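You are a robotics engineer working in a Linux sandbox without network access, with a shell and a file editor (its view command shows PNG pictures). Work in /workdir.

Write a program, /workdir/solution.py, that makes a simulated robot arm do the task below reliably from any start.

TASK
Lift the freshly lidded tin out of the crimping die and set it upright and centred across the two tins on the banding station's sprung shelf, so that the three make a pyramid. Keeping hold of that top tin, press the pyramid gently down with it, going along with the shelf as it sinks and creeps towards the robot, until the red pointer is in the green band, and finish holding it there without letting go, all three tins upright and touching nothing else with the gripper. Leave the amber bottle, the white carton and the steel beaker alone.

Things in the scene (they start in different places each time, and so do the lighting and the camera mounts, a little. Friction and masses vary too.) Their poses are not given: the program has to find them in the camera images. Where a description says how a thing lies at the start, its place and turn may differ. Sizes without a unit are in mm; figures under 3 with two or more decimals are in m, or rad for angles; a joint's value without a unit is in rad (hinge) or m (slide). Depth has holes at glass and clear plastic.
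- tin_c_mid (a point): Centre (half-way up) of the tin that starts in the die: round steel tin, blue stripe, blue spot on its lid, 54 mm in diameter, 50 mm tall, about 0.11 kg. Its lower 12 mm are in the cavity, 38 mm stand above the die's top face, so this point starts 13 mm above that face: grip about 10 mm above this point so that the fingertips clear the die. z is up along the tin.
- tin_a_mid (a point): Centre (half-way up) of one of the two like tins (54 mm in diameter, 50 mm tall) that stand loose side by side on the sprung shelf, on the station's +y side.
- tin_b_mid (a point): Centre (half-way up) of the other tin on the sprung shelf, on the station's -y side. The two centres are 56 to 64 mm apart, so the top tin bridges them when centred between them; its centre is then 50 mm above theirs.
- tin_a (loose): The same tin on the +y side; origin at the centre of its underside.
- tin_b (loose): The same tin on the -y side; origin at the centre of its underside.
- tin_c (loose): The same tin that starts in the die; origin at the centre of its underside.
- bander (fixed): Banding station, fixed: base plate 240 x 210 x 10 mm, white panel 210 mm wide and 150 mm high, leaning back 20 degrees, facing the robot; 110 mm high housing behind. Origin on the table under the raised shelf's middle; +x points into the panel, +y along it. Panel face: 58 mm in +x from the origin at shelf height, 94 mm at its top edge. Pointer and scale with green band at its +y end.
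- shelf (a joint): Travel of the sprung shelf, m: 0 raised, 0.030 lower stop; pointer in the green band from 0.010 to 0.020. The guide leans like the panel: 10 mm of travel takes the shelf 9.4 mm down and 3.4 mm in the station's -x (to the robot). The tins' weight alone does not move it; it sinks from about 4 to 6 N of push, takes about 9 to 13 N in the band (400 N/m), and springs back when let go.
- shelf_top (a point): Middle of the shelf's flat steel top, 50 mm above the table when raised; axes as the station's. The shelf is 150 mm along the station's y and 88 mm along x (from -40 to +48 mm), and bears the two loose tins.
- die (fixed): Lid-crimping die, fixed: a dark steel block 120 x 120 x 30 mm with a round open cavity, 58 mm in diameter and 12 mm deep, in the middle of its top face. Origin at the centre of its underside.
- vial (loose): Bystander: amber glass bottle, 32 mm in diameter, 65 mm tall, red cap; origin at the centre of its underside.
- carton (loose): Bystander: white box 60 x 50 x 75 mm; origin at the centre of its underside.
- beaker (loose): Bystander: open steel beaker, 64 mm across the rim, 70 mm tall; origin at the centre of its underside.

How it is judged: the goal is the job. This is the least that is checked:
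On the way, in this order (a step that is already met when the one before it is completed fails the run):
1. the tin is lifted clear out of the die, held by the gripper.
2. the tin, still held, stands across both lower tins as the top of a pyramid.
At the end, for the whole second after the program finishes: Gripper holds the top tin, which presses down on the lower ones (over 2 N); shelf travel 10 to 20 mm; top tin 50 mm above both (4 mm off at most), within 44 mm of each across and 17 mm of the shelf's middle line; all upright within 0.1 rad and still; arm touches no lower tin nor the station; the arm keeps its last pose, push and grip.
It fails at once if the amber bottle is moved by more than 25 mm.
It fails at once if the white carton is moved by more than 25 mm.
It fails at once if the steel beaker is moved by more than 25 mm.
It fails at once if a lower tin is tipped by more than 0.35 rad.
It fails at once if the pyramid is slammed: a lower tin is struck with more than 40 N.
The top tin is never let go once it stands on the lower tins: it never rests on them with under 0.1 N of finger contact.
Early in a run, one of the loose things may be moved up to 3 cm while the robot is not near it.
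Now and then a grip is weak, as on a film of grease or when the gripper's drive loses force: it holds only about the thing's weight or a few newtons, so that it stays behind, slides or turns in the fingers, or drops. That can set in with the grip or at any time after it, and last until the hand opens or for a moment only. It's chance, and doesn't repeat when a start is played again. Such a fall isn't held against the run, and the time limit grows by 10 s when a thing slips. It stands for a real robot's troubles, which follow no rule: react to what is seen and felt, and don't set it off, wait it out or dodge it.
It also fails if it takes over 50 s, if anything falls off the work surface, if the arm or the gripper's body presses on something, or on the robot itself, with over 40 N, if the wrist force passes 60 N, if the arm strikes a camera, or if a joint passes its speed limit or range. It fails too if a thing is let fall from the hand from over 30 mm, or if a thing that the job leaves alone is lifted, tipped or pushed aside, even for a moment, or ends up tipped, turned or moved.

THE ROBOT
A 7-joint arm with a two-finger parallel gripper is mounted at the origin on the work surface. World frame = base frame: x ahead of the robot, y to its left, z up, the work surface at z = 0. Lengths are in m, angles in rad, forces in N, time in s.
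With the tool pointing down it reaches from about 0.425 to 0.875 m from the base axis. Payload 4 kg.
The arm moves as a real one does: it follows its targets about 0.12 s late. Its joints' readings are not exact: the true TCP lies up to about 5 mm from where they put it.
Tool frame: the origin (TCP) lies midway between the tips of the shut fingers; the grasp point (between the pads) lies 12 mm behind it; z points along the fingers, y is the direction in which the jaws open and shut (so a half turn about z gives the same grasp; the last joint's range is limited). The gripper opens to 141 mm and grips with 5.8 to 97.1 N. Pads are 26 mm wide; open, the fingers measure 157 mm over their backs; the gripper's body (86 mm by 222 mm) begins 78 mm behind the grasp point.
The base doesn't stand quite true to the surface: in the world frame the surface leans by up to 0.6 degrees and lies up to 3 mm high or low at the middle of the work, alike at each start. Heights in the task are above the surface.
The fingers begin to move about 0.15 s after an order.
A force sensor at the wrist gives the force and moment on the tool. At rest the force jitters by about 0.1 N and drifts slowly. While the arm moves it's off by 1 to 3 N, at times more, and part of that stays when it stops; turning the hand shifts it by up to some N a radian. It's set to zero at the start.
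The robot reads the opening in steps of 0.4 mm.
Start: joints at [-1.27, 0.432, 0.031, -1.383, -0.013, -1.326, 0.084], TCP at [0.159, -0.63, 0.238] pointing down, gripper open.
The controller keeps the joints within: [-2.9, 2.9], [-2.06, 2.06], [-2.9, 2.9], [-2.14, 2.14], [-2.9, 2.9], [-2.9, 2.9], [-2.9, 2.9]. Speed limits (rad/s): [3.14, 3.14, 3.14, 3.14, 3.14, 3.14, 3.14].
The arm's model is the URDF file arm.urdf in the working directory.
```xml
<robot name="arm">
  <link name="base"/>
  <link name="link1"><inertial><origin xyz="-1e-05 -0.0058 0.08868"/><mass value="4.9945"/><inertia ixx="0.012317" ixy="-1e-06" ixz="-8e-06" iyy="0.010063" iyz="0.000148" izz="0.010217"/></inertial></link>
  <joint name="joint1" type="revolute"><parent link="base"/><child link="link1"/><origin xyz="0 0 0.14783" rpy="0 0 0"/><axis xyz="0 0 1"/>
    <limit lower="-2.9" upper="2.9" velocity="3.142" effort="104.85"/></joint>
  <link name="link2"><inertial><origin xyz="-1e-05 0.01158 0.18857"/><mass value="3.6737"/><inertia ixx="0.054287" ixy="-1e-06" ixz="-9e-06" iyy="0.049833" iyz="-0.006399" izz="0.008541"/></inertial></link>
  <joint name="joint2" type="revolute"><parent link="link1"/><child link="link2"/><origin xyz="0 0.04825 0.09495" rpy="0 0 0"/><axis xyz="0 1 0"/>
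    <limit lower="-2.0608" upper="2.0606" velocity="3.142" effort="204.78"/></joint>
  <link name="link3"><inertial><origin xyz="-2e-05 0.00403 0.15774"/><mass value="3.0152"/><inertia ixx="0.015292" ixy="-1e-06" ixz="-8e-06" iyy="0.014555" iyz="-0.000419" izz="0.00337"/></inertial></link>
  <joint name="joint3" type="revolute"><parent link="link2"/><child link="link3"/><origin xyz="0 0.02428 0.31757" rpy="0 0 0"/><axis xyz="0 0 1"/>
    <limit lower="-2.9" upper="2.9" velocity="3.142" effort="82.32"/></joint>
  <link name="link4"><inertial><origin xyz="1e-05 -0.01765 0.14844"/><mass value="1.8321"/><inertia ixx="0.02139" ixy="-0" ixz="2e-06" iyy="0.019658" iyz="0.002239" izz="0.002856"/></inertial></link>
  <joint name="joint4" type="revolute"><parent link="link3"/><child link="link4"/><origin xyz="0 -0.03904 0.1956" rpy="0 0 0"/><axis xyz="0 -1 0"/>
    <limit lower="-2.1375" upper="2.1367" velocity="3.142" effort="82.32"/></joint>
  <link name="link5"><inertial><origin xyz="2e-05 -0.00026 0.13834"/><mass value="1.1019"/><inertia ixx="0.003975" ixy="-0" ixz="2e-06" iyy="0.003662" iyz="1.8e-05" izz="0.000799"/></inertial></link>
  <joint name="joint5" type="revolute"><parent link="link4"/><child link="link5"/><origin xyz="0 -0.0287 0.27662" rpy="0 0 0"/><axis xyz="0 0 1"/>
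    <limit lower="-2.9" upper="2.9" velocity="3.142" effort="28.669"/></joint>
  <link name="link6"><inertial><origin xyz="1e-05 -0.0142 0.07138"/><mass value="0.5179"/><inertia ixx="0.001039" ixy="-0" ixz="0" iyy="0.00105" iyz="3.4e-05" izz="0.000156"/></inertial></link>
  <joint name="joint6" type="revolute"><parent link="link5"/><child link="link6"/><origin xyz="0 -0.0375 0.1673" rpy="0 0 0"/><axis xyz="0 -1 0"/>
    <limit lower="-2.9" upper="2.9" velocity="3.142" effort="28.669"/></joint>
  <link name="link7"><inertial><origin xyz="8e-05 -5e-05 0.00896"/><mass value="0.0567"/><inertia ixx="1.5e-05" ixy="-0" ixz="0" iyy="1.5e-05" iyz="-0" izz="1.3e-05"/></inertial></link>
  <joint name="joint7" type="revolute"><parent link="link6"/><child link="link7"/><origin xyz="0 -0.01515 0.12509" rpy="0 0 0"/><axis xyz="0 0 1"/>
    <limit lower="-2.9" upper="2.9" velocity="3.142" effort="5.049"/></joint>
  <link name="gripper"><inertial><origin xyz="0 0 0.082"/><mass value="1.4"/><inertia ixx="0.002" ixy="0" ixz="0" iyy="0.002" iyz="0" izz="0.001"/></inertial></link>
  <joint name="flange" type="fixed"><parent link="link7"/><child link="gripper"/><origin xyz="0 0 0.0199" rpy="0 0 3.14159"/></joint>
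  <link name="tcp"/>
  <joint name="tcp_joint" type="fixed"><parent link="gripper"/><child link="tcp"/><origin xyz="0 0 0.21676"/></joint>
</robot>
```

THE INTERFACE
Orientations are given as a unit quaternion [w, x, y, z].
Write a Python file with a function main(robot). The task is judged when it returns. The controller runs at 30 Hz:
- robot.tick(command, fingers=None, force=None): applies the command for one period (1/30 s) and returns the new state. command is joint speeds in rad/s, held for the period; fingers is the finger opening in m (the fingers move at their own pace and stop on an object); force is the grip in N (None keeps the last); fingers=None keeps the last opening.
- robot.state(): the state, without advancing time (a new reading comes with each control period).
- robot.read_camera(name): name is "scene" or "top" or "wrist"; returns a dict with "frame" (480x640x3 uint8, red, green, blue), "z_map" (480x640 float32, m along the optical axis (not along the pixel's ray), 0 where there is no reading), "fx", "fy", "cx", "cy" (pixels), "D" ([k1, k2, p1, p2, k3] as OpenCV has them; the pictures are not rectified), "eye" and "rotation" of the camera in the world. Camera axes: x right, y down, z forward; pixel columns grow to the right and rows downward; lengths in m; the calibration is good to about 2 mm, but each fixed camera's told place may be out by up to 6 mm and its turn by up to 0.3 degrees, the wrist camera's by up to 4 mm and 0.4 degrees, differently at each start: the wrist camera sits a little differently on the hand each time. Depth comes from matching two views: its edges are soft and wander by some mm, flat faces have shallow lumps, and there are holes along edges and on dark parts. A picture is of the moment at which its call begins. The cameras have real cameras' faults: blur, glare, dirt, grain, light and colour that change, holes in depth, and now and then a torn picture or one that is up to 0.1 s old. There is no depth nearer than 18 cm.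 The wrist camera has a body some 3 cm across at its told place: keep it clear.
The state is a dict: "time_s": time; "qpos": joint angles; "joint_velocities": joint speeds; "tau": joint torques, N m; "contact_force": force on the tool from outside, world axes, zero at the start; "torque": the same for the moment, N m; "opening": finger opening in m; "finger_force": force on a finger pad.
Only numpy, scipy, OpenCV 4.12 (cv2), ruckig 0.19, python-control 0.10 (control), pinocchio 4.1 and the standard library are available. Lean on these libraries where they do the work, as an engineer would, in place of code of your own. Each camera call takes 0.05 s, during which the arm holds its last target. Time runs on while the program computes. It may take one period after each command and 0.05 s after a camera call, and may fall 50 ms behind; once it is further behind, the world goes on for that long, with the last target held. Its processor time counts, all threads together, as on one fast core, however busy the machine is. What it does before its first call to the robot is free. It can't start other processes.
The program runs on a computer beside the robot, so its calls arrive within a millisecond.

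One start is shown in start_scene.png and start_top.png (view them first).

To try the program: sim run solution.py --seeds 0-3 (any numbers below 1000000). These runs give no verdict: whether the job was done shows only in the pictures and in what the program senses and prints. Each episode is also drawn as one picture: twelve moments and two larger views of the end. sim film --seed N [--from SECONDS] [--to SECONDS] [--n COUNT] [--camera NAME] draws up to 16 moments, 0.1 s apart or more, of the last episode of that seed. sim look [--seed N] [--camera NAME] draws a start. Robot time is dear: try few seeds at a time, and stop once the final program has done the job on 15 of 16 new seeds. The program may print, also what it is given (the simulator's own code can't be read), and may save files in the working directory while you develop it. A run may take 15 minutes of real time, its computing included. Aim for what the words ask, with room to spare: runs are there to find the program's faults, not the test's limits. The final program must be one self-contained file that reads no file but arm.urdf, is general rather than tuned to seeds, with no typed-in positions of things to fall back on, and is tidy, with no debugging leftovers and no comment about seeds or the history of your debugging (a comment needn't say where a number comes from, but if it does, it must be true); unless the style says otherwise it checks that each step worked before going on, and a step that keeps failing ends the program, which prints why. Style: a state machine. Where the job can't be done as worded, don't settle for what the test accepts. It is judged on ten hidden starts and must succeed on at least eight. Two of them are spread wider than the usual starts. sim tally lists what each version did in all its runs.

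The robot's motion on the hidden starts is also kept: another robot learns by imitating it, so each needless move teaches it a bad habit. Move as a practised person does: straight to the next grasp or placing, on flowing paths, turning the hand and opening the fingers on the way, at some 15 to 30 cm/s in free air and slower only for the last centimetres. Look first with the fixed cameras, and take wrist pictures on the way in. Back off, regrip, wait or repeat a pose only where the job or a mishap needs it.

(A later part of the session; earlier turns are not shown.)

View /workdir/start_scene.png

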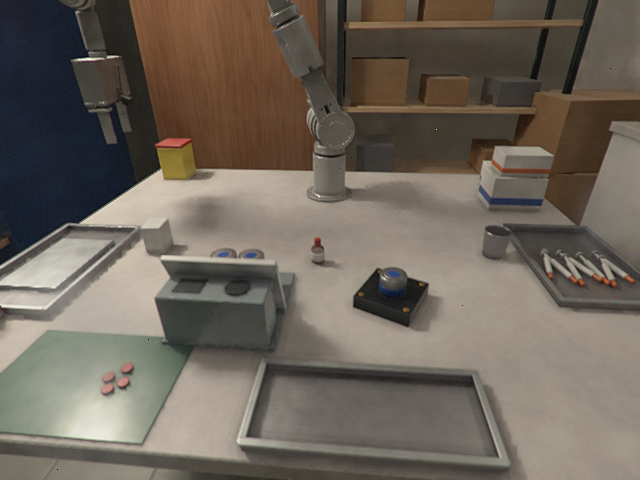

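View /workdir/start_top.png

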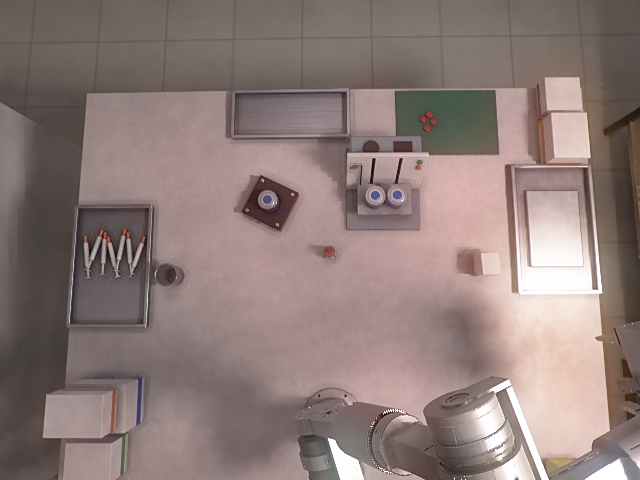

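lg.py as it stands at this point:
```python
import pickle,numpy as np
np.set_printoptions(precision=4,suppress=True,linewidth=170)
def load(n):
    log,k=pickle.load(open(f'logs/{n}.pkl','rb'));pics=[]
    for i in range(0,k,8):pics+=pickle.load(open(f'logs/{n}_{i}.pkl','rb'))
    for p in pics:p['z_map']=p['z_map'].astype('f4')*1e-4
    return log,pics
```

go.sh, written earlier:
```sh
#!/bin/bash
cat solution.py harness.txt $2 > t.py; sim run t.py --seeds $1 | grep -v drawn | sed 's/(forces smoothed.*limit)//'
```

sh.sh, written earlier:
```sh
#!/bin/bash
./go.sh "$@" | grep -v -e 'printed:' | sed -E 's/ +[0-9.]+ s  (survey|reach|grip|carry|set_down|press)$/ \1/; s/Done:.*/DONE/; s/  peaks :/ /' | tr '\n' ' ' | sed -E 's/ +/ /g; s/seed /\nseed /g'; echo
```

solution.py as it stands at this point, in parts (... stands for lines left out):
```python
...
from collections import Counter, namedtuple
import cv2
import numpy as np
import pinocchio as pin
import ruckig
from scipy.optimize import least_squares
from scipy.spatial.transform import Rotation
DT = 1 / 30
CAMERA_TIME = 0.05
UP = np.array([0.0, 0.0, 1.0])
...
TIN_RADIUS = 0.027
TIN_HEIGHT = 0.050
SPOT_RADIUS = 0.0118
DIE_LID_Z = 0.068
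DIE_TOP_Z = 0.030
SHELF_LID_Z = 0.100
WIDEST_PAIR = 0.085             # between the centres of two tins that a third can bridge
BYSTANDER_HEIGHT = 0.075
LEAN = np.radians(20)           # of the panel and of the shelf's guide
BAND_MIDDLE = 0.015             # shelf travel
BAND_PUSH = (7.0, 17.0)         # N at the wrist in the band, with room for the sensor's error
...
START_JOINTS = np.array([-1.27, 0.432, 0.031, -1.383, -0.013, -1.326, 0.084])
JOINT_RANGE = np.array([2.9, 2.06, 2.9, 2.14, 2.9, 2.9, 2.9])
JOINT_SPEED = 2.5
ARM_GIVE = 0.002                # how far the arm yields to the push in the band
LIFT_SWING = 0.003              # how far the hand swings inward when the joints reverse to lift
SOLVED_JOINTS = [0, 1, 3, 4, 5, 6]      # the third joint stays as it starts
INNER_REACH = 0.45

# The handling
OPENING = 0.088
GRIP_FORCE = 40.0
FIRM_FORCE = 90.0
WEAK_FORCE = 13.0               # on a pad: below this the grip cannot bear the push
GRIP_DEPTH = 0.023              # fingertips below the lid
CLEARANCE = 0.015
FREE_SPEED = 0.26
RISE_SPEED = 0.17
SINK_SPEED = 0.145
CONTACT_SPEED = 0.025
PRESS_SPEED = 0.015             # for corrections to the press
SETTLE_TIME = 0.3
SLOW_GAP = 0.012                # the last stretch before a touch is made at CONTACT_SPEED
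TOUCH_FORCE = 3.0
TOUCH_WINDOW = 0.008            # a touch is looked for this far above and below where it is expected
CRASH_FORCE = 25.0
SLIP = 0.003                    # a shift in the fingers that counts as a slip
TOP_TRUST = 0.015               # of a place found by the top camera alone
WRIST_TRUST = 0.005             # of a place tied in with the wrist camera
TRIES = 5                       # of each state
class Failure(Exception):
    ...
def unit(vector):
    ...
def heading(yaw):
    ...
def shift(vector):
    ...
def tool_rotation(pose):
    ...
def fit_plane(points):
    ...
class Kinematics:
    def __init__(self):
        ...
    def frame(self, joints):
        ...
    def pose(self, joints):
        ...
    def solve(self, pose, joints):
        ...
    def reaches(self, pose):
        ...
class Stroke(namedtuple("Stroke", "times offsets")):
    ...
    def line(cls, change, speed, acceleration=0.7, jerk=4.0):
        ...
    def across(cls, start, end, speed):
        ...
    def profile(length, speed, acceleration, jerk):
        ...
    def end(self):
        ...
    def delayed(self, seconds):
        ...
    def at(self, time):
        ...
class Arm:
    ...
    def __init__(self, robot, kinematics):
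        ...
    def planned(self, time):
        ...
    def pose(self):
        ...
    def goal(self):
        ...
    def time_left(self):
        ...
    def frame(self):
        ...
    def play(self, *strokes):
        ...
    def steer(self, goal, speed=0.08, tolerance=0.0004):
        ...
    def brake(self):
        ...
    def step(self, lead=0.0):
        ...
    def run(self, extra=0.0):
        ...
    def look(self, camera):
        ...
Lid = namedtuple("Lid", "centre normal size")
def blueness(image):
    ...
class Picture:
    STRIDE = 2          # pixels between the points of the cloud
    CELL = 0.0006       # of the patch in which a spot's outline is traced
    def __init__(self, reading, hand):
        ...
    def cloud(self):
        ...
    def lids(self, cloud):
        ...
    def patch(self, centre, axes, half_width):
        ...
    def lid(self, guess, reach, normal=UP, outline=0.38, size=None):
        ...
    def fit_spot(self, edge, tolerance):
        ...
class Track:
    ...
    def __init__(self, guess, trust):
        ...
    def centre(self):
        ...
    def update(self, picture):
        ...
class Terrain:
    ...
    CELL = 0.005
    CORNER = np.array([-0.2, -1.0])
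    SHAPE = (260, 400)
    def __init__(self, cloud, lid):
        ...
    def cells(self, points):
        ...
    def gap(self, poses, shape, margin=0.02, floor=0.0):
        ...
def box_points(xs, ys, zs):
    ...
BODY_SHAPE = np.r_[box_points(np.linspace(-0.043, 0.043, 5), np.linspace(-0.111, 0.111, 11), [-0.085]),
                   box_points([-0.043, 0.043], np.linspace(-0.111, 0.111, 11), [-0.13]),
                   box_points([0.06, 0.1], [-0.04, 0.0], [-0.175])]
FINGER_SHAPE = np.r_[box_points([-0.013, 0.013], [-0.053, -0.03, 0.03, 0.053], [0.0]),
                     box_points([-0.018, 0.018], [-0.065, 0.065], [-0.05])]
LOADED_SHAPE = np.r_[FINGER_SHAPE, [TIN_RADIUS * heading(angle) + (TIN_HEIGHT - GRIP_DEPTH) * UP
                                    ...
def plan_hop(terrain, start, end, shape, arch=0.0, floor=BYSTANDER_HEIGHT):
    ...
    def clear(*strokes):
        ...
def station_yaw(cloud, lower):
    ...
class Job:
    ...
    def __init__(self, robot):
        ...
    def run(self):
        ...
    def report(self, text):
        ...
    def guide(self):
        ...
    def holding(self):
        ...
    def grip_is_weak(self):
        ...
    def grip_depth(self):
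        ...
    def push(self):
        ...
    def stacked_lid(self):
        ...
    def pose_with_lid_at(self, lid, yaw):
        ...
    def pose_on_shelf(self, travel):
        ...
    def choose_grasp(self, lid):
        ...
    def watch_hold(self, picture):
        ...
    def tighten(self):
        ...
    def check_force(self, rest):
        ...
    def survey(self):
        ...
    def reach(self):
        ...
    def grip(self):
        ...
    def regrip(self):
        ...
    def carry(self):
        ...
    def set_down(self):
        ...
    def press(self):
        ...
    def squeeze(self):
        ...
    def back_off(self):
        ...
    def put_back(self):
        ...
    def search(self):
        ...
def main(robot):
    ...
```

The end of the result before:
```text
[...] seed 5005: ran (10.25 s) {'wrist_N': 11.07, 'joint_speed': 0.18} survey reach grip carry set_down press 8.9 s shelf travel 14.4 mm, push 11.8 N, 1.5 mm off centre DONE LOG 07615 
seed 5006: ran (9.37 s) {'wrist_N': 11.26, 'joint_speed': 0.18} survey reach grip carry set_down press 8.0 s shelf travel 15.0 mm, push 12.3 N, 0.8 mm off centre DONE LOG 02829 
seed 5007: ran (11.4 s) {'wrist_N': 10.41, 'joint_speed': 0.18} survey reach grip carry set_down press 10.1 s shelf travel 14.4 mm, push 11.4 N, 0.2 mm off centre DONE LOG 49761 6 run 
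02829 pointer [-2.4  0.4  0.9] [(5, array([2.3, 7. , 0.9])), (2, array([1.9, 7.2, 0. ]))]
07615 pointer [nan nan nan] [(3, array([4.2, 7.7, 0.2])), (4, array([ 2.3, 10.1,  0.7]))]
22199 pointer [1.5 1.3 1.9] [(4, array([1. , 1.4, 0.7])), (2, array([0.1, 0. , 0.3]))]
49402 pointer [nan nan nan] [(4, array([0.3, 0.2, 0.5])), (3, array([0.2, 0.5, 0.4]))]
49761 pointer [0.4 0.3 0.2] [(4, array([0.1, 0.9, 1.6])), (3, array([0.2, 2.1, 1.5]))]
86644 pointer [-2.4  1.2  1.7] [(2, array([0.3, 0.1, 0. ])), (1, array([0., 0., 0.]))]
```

```bash
cd /workdir; python - <<'E'
from lg import *;import solution as S
K=S.Kinematics()
for n in('02829','07615'):
    log,pics=load(n);P=S.Picture(pics[0],None);L=sorted(P.lids(P.cloud()),key=lambda l:l[2])[1:];M=[]
    for l in L:
        c=[S.Picture(p,None).lid(l,.025) for p in pics if p['name']=='wrist' and p['state']['opening']<.06 and p['state']['contact_force'][2]<3];c=np.array([x.centre for x in c if x]);print(n,(c[:,:2]*1e3).round(1).tolist())
    p=next(p for p in pics if p['state']['opening']<.06 and p['state']['contact_force'][2]>3);P=S.Picture(p,K.frame(p['state']['qpos']));print('  held lid at touch',P.lid(P.hand.act(np.array([0,0,-.023])),.03,size=.0117).centre*1e3)
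E
cat > hook_numb.txt <<'E'

_H=dict(t0=None,over=False,fake=False)
_tick=_Rec.tick
def _f(st): return dict(st,finger_force=40.,opening=.0533,contact_force=np.minimum(st['contact_force'],[9,9,0.])) if _H['fake'] else st
_Rec.tick=lambda s,*a,**k:_f(_tick(s,*a,**k))
def HOOK(r,c,fingers,force):
    st=r.r.state();t=st['time_s']
    if _H['t0'] is None and st['finger_force']>30:_H['t0']=t
    if _H['t0'] is not None and fingers:_H['over']=True
    _H['fake']=_H['t0'] is not None and not _H['over'] and t>_H['t0']+2
    if _H['fake']:
        force=5.8
        if st['contact_force'][2]>3:fingers=.0545
    return c,fingers,force
E
./sh.sh 209 hook_numb.txt; ./sh.sh 210 hook_grease.txt; ./sh.sh 211 hook_drive.txt
```

```text
02829 [[472.2, 119.6], [469.9, 126.6], [472.1, 120.2], [471.9, 120.6], [471.8, 120.6]]
02829 [[469.6, 59.7], [467.7, 66.9]]
  held lid at touch [470.1244  89.7739 151.9491]
07615 [[551.4, -74.9], [551.3, -64.7], [550.8, -65.5]]
07615 [[552.8, -134.2], [551.3, -124.6], [552.8, -132.0], [550.6, -123.9]]
  held lid at touch [551.2087 -93.1246 152.9361]

seed 209: ran (32.27 s) {'wrist_N': 10.67, 'joint_speed': 0.18} survey reach grip carry set_down 9.3 s the tin has shifted in the fingers, which now reach 32 mm down it 9.3 s squeeze 9.7 s the tin has shifted in the fingers, which now reach 36 mm down it press 10.1 s the tin has shifted in the fingers, which now reach 39 mm down it 10.1 s squeeze 10.1 s back_off 10.8 s put_back 13.7 s the tin has shifted in the fingers, which now reach 34 mm down it 14.8 s regrip grip carry set_down press 19.9 s the tin has shifted in the fingers, which now reach 33 mm down it 19.9 s squeeze 20.2 s the tin has shifted in the fingers, which now reach 38 mm down it press 20.7 s the tin has shifted in the fingers, which now reach 42 mm down it 20.7 s squeeze 20.7 s back_off 21.5 s put_back 25.3 s regrip grip carry set_down press 30.9 s shelf travel 14.4 mm, push 11.8 N, 1.4 mm off centre DONE LOG 28238 1 run 

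seed 210: ran (24.5 s) {'wrist_N': 11.41, 'joint_speed': 0.2} survey reach grip carry 5.2 s the tin has shifted in the fingers, which now reach 19 mm down it 5.3 s the grip has lost its force 5.3 s put_back 5.4 s search reach grip carry set_down press 11.2 s the tin has shifted in the fingers, which now reach 28 mm down it 11.2 s squeeze 11.5 s the tin has shifted in the fingers, which now reach 33 mm down it press 12.2 s the tin has shifted in the fingers, which now reach 39 mm down it 12.2 s squeeze 12.2 s back_off 13.1 s the tin has shifted in the fingers, which now reach 36 mm down it 13.1 s put_back 17.3 s regrip grip carry set_down press 23.1 s shelf travel 15.0 mm, push 12.9 N, 0.5 mm off centre DONE LOG 87137 1 run 

seed 211: ran (19.7 s) {'wrist_N': 10.55, 'joint_speed': 0.16} survey reach grip carry set_down press 7.9 s the tin has shifted in the fingers, which now reach 39 mm down it 7.9 s squeeze 8.2 s back_off 9.1 s put_back 12.8 s regrip grip carry set_down press 18.4 s shelf travel 14.6 mm, push 12.0 N, 1.0 mm off centre DONE LOG 07572 1 run
```

```bash
cd /workdir; sed -i 's/# on a pad: below this the grip cannot bear the push/# on a pad: below this the drive is taken to have lost its force/' solution.py; awk 'length>120' solution.py; grep -n -i -e seed -e debug solution.py; sed -i 's/\bseed\b/guess/g' solution.py; rm -f pics/*; sim run solution.py --seeds 7000-7015 > final.txt; grep -v -e drawn -e 'printed:' final.txt | sed -E 's/\(forces smoothed.*limit\)//; s/ +[0-9.]+ s  (survey|reach|grip|carry|set_down|press)$/ \1/; s/Done:.*/DONE/' | tr '\n' ' ' | sed -E 's/ +/ /g; s/seed /\nseed /g'; echo; python - <<'E'
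import glob,cv2,numpy as np
fs=sorted(glob.glob('pics/film*'),key=lambda f:f[-8:]);ims=[cv2.putText(cv2.resize(cv2.imread(f)[675:1035,:600],(480,288)),f[-8:-4],(380,20),0,.7,(0,255,0),2) for f in fs]
ims+=[ims[0]*0]*(-len(ims)%4)
cv2.imwrite('m.png',np.vstack([np.hstack(ims[i:i+4]) for i in range(0,len(ims),4)]))
ims=[np.hstack([cv2.imread(f)[:225,:300],cv2.imread(f)[450:675,900:]]) for f in fs]
cv2.imwrite('m1.png',np.vstack([np.hstack((ims+[ims[0]*0]*2)[i:i+3]) for i in range(0,18,3)]))
E
sim tally | tail -8
```

View /workdir/m.png

View /workdir/m1.png

```text
134:        seed = START_JOINTS.copy()
135:        seed[0] = np.arctan2(pose[1], pose[0])
136:        joints = self.solve(pose, seed)

seed 7000: ran (11.93 s) peaks : {'wrist_N': 11.06, 'joint_speed': 0.2} survey reach grip carry set_down press 10.6 s shelf travel 14.9 mm, push 11.8 N, 0.2 mm off centre DONE 
seed 7001: ran (8.9 s, 0.05 s of it while the program computed) peaks : {'wrist_N': 10.63, 'joint_speed': 0.2} survey reach grip carry set_down press 7.5 s shelf travel 14.6 mm, push 11.8 N, 0.3 mm off centre DONE 
seed 7002: ran (8.68 s) peaks : {'wrist_N': 11.41, 'joint_speed': 0.22} survey reach grip carry set_down press 7.3 s shelf travel 15.1 mm, push 12.3 N, 0.6 mm off centre DONE 
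seed 7003: ran (11.03 s) peaks : {'wrist_N': 10.88, 'joint_speed': 0.19} survey reach grip carry set_down press 9.7 s shelf travel 14.5 mm, push 11.6 N, 1.0 mm off centre DONE 
seed 7004: ran (11.23 s) peaks : {'wrist_N': 10.82, 'joint_speed': 0.21} survey reach grip carry set_down press 9.9 s shelf travel 14.8 mm, push 12.3 N, 0.8 mm off centre DONE 
seed 7005: ran (12.1 s) peaks : {'wrist_N': 10.71, 'joint_speed': 0.2} survey reach grip carry set_down press 10.8 s shelf travel 15.2 mm, push 11.9 N, 1.1 mm off centre DONE 
seed 7006: ran (8.95 s) peaks : {'wrist_N': 10.8, 'joint_speed': 0.2} survey reach grip carry set_down press 7.6 s shelf travel 14.5 mm, push 11.8 N, 0.5 mm off centre DONE 
seed 7007: ran (11.17 s) peaks : {'wrist_N': 10.96, 'joint_speed': 0.19} survey reach grip carry set_down press 9.8 s shelf travel 14.3 mm, push 11.6 N, 1.8 mm off centre DONE 
seed 7008: ran (8.97 s) peaks : {'wrist_N': 10.71, 'joint_speed': 0.19} survey reach grip carry set_down press 7.6 s shelf travel 14.3 mm, push 11.3 N, 0.5 mm off centre DONE 
seed 7009: ran (9.17 s) peaks : {'wrist_N': 10.41, 'joint_speed': 0.18} survey reach grip carry set_down press 7.8 s shelf travel 14.2 mm, push 12.0 N, 0.4 mm off centre DONE 
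seed 7010: ran (9.25 s) peaks : {'wrist_N': 10.49, 'joint_speed': 0.18} survey reach grip carry 4.8 s the tin has shifted in the fingers, which now reach 22 mm down it set_down press 7.9 s shelf travel 14.0 mm, push 12.2 N, 0.5 mm off centre DONE 
seed 7011: ran (12.12 s) peaks : {'wrist_N': 11.06, 'joint_speed': 0.18} survey reach grip carry set_down press 10.8 s shelf travel 14.8 mm, push 11.8 N, 1.1 mm off centre DONE 
seed 7012: ran (9.8 s) peaks : {'wrist_N': 11.29, 'joint_speed': 0.16} survey reach grip carry set_down press 8.4 s shelf travel 14.4 mm, push 12.6 N, 0.4 mm off centre DONE 
seed 7013: ran (9.88 s) peaks : {'wrist_N': 11.35, 'joint_speed': 0.2} survey reach grip carry set_down press 8.5 s shelf travel 15.1 mm, push 12.1 N, 0.8 mm off centre DONE 
seed 7014: ran (10.08 s) peaks : {'wrist_N': 10.5, 'joint_speed': 0.18} survey reach grip carry set_down press 8.7 s shelf travel 14.5 mm, push 11.4 N, 0.9 mm off centre DONE 
seed 7015: ran (9.48 s) peaks : {'wrist_N': 10.89, 'joint_speed': 0.2} survey reach grip carry set_down press 8.1 s shelf travel 14.9 mm, push 12.1 N, 0.9 mm off centre DONE 16 run 
version 17, t.py: 2 runs, on seeds 8,11; peak wrist force 4 N, highest fall 116 mm, largest shift of a thing to be left alone 2 mm
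version 18, solution.py: 16 runs, on seeds 5000-5015; peak wrist force 11 N, highest fall 0 mm, largest shift of a thing to be left alone 0 mm
version 19, t.py: 1 runs, on seeds 5004; peak wrist force 9 N, highest fall 0 mm, largest shift of a thing to be left alone 0 mm
version 20, t.py: 6 runs, on seeds 5002-5007; peak wrist force 12 N, highest fall 0 mm, largest shift of a thing to be left alone 0 mm
version 21, t.py: 1 runs, on seeds 209; peak wrist force 11 N, highest fall 4 mm, largest shift of a thing to be left alone 0 mm
version 22, t.py: 1 runs, on seeds 210; peak wrist force 11 N, highest fall 0 mm, largest shift of a thing to be left alone 0 mm
version 23, t.py: 1 runs, on seeds 211; peak wrist force 11 N, highest fall 2 mm, largest shift of a thing to be left alone 0 mm
version 24, solution.py as it stands: 16 runs, on seeds 7000-7015; peak wrist force 11 N, highest fall 0 mm, largest shift of a thing to be left alone 0 mm
```

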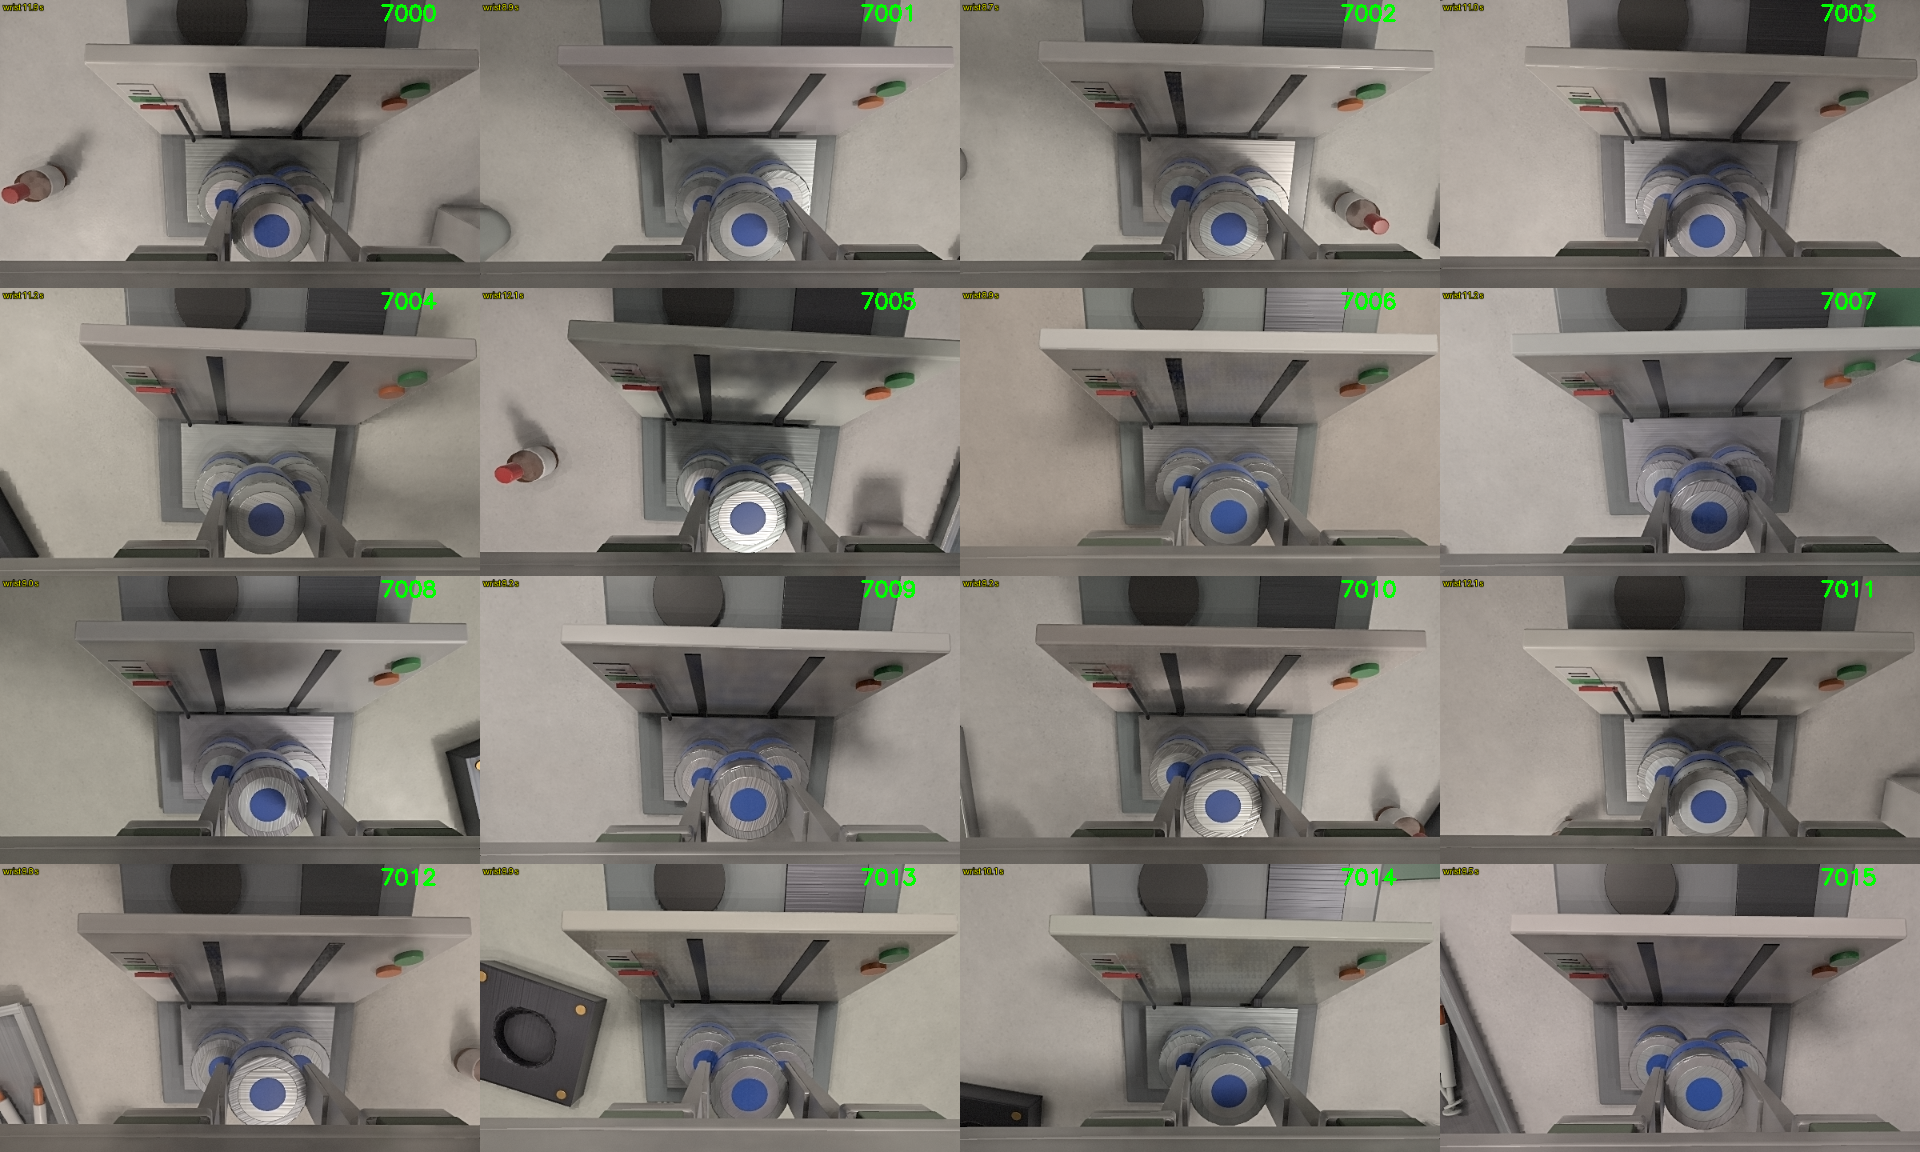

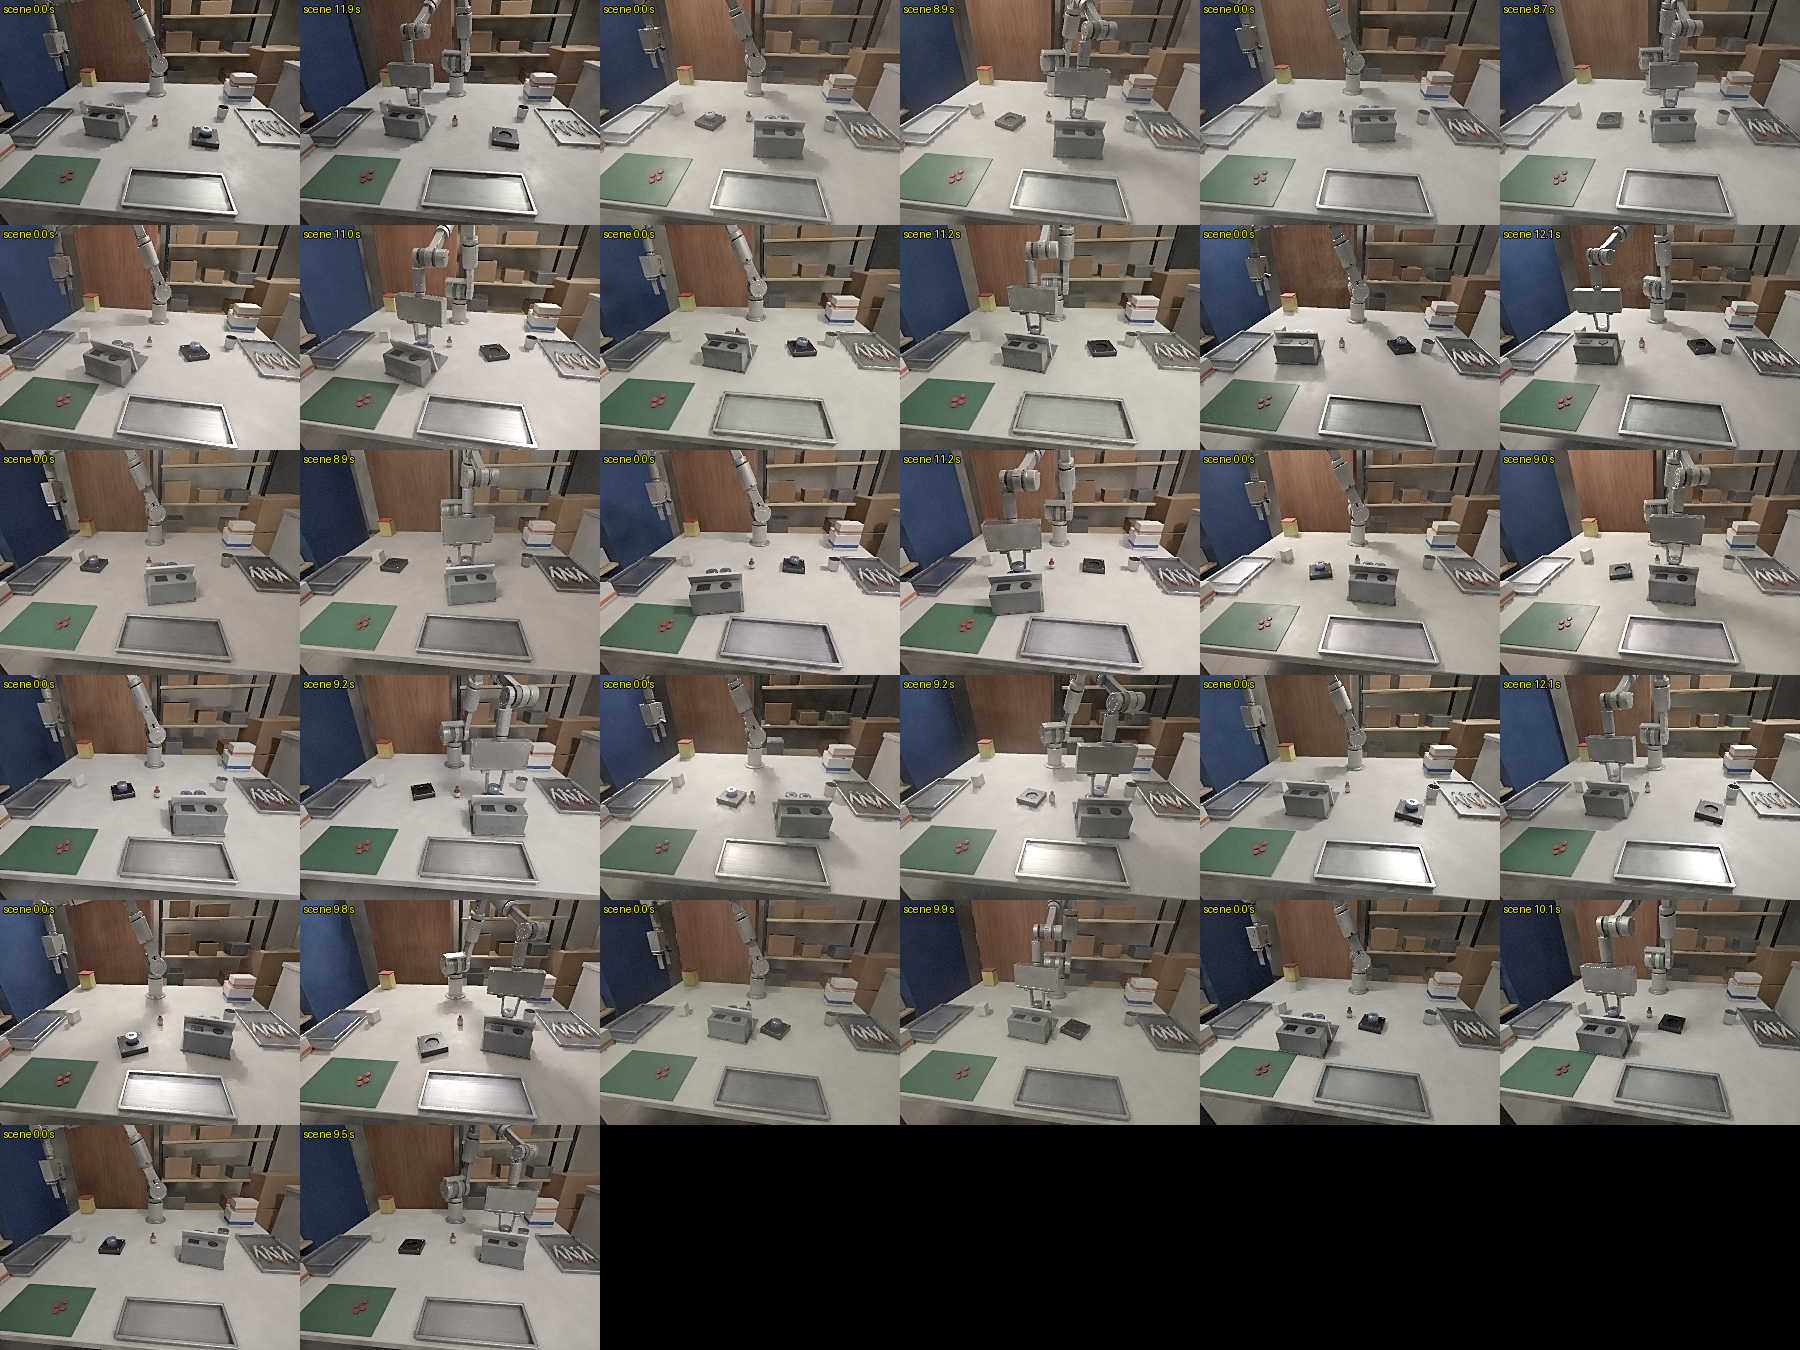

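```bash
cd /workdir; sim tally; rm -rf logs keep data __pycache__ t.py ex.py cap.py an?.py off1.py stress.py lg.py pl.py ptr.py hold.py lift.py chk.py hook_*.txt harness.txt go.sh sh.sh m*.png final.txt; ls
```

```text
versions 1-12: 66 runs
version 13, t.py: 4 runs, on seeds 202-205; peak wrist force 23 N, highest fall 2 mm, largest shift of a thing to be left alone 0 mm
version 14, t.py: 1 runs, on seeds 206; peak wrist force 11 N, highest fall 1 mm, largest shift of a thing to be left alone 0 mm
version 15, t.py: 1 runs, on seeds 207; peak wrist force 10 N, highest fall 1 mm, largest shift of a thing to be left alone 0 mm
version 16, t.py: 1 runs, on seeds 208; peak wrist force 11 N, highest fall 0 mm, largest shift of a thing to be left alone 0 mm
version 17, t.py: 2 runs, on seeds 8,11; peak wrist force 4 N, highest fall 116 mm, largest shift of a thing to be left alone 2 mm
version 18, solution.py: 16 runs, on seeds 5000-5015; peak wrist force 11 N, highest fall 0 mm, largest shift of a thing to be left alone 0 mm
version 19, t.py: 1 runs, on seeds 5004; peak wrist force 9 N, highest fall 0 mm, largest shift of a thing to be left alone 0 mm
version 20, t.py: 6 runs, on seeds 5002-5007; peak wrist force 12 N, highest fall 0 mm, largest shift of a thing to be left alone 0 mm
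version 21, t.py: 1 runs, on seeds 209; peak wrist force 11 N, highest fall 4 mm, largest shift of a thing to be left alone 0 mm
version 22, t.py: 1 runs, on seeds 210; peak wrist force 11 N, highest fall 0 mm, largest shift of a thing to be left alone 0 mm
version 23, t.py: 1 runs, on seeds 211; peak wrist force 11 N, highest fall 2 mm, largest shift of a thing to be left alone 0 mm
version 24, solution.py as it stands: 16 runs, on seeds 7000-7015; peak wrist force 11 N, highest fall 0 mm, largest shift of a thing to be left alone 0 mm
arm.urdf
pics
solution.py
start_scene.png
start_top.png
```

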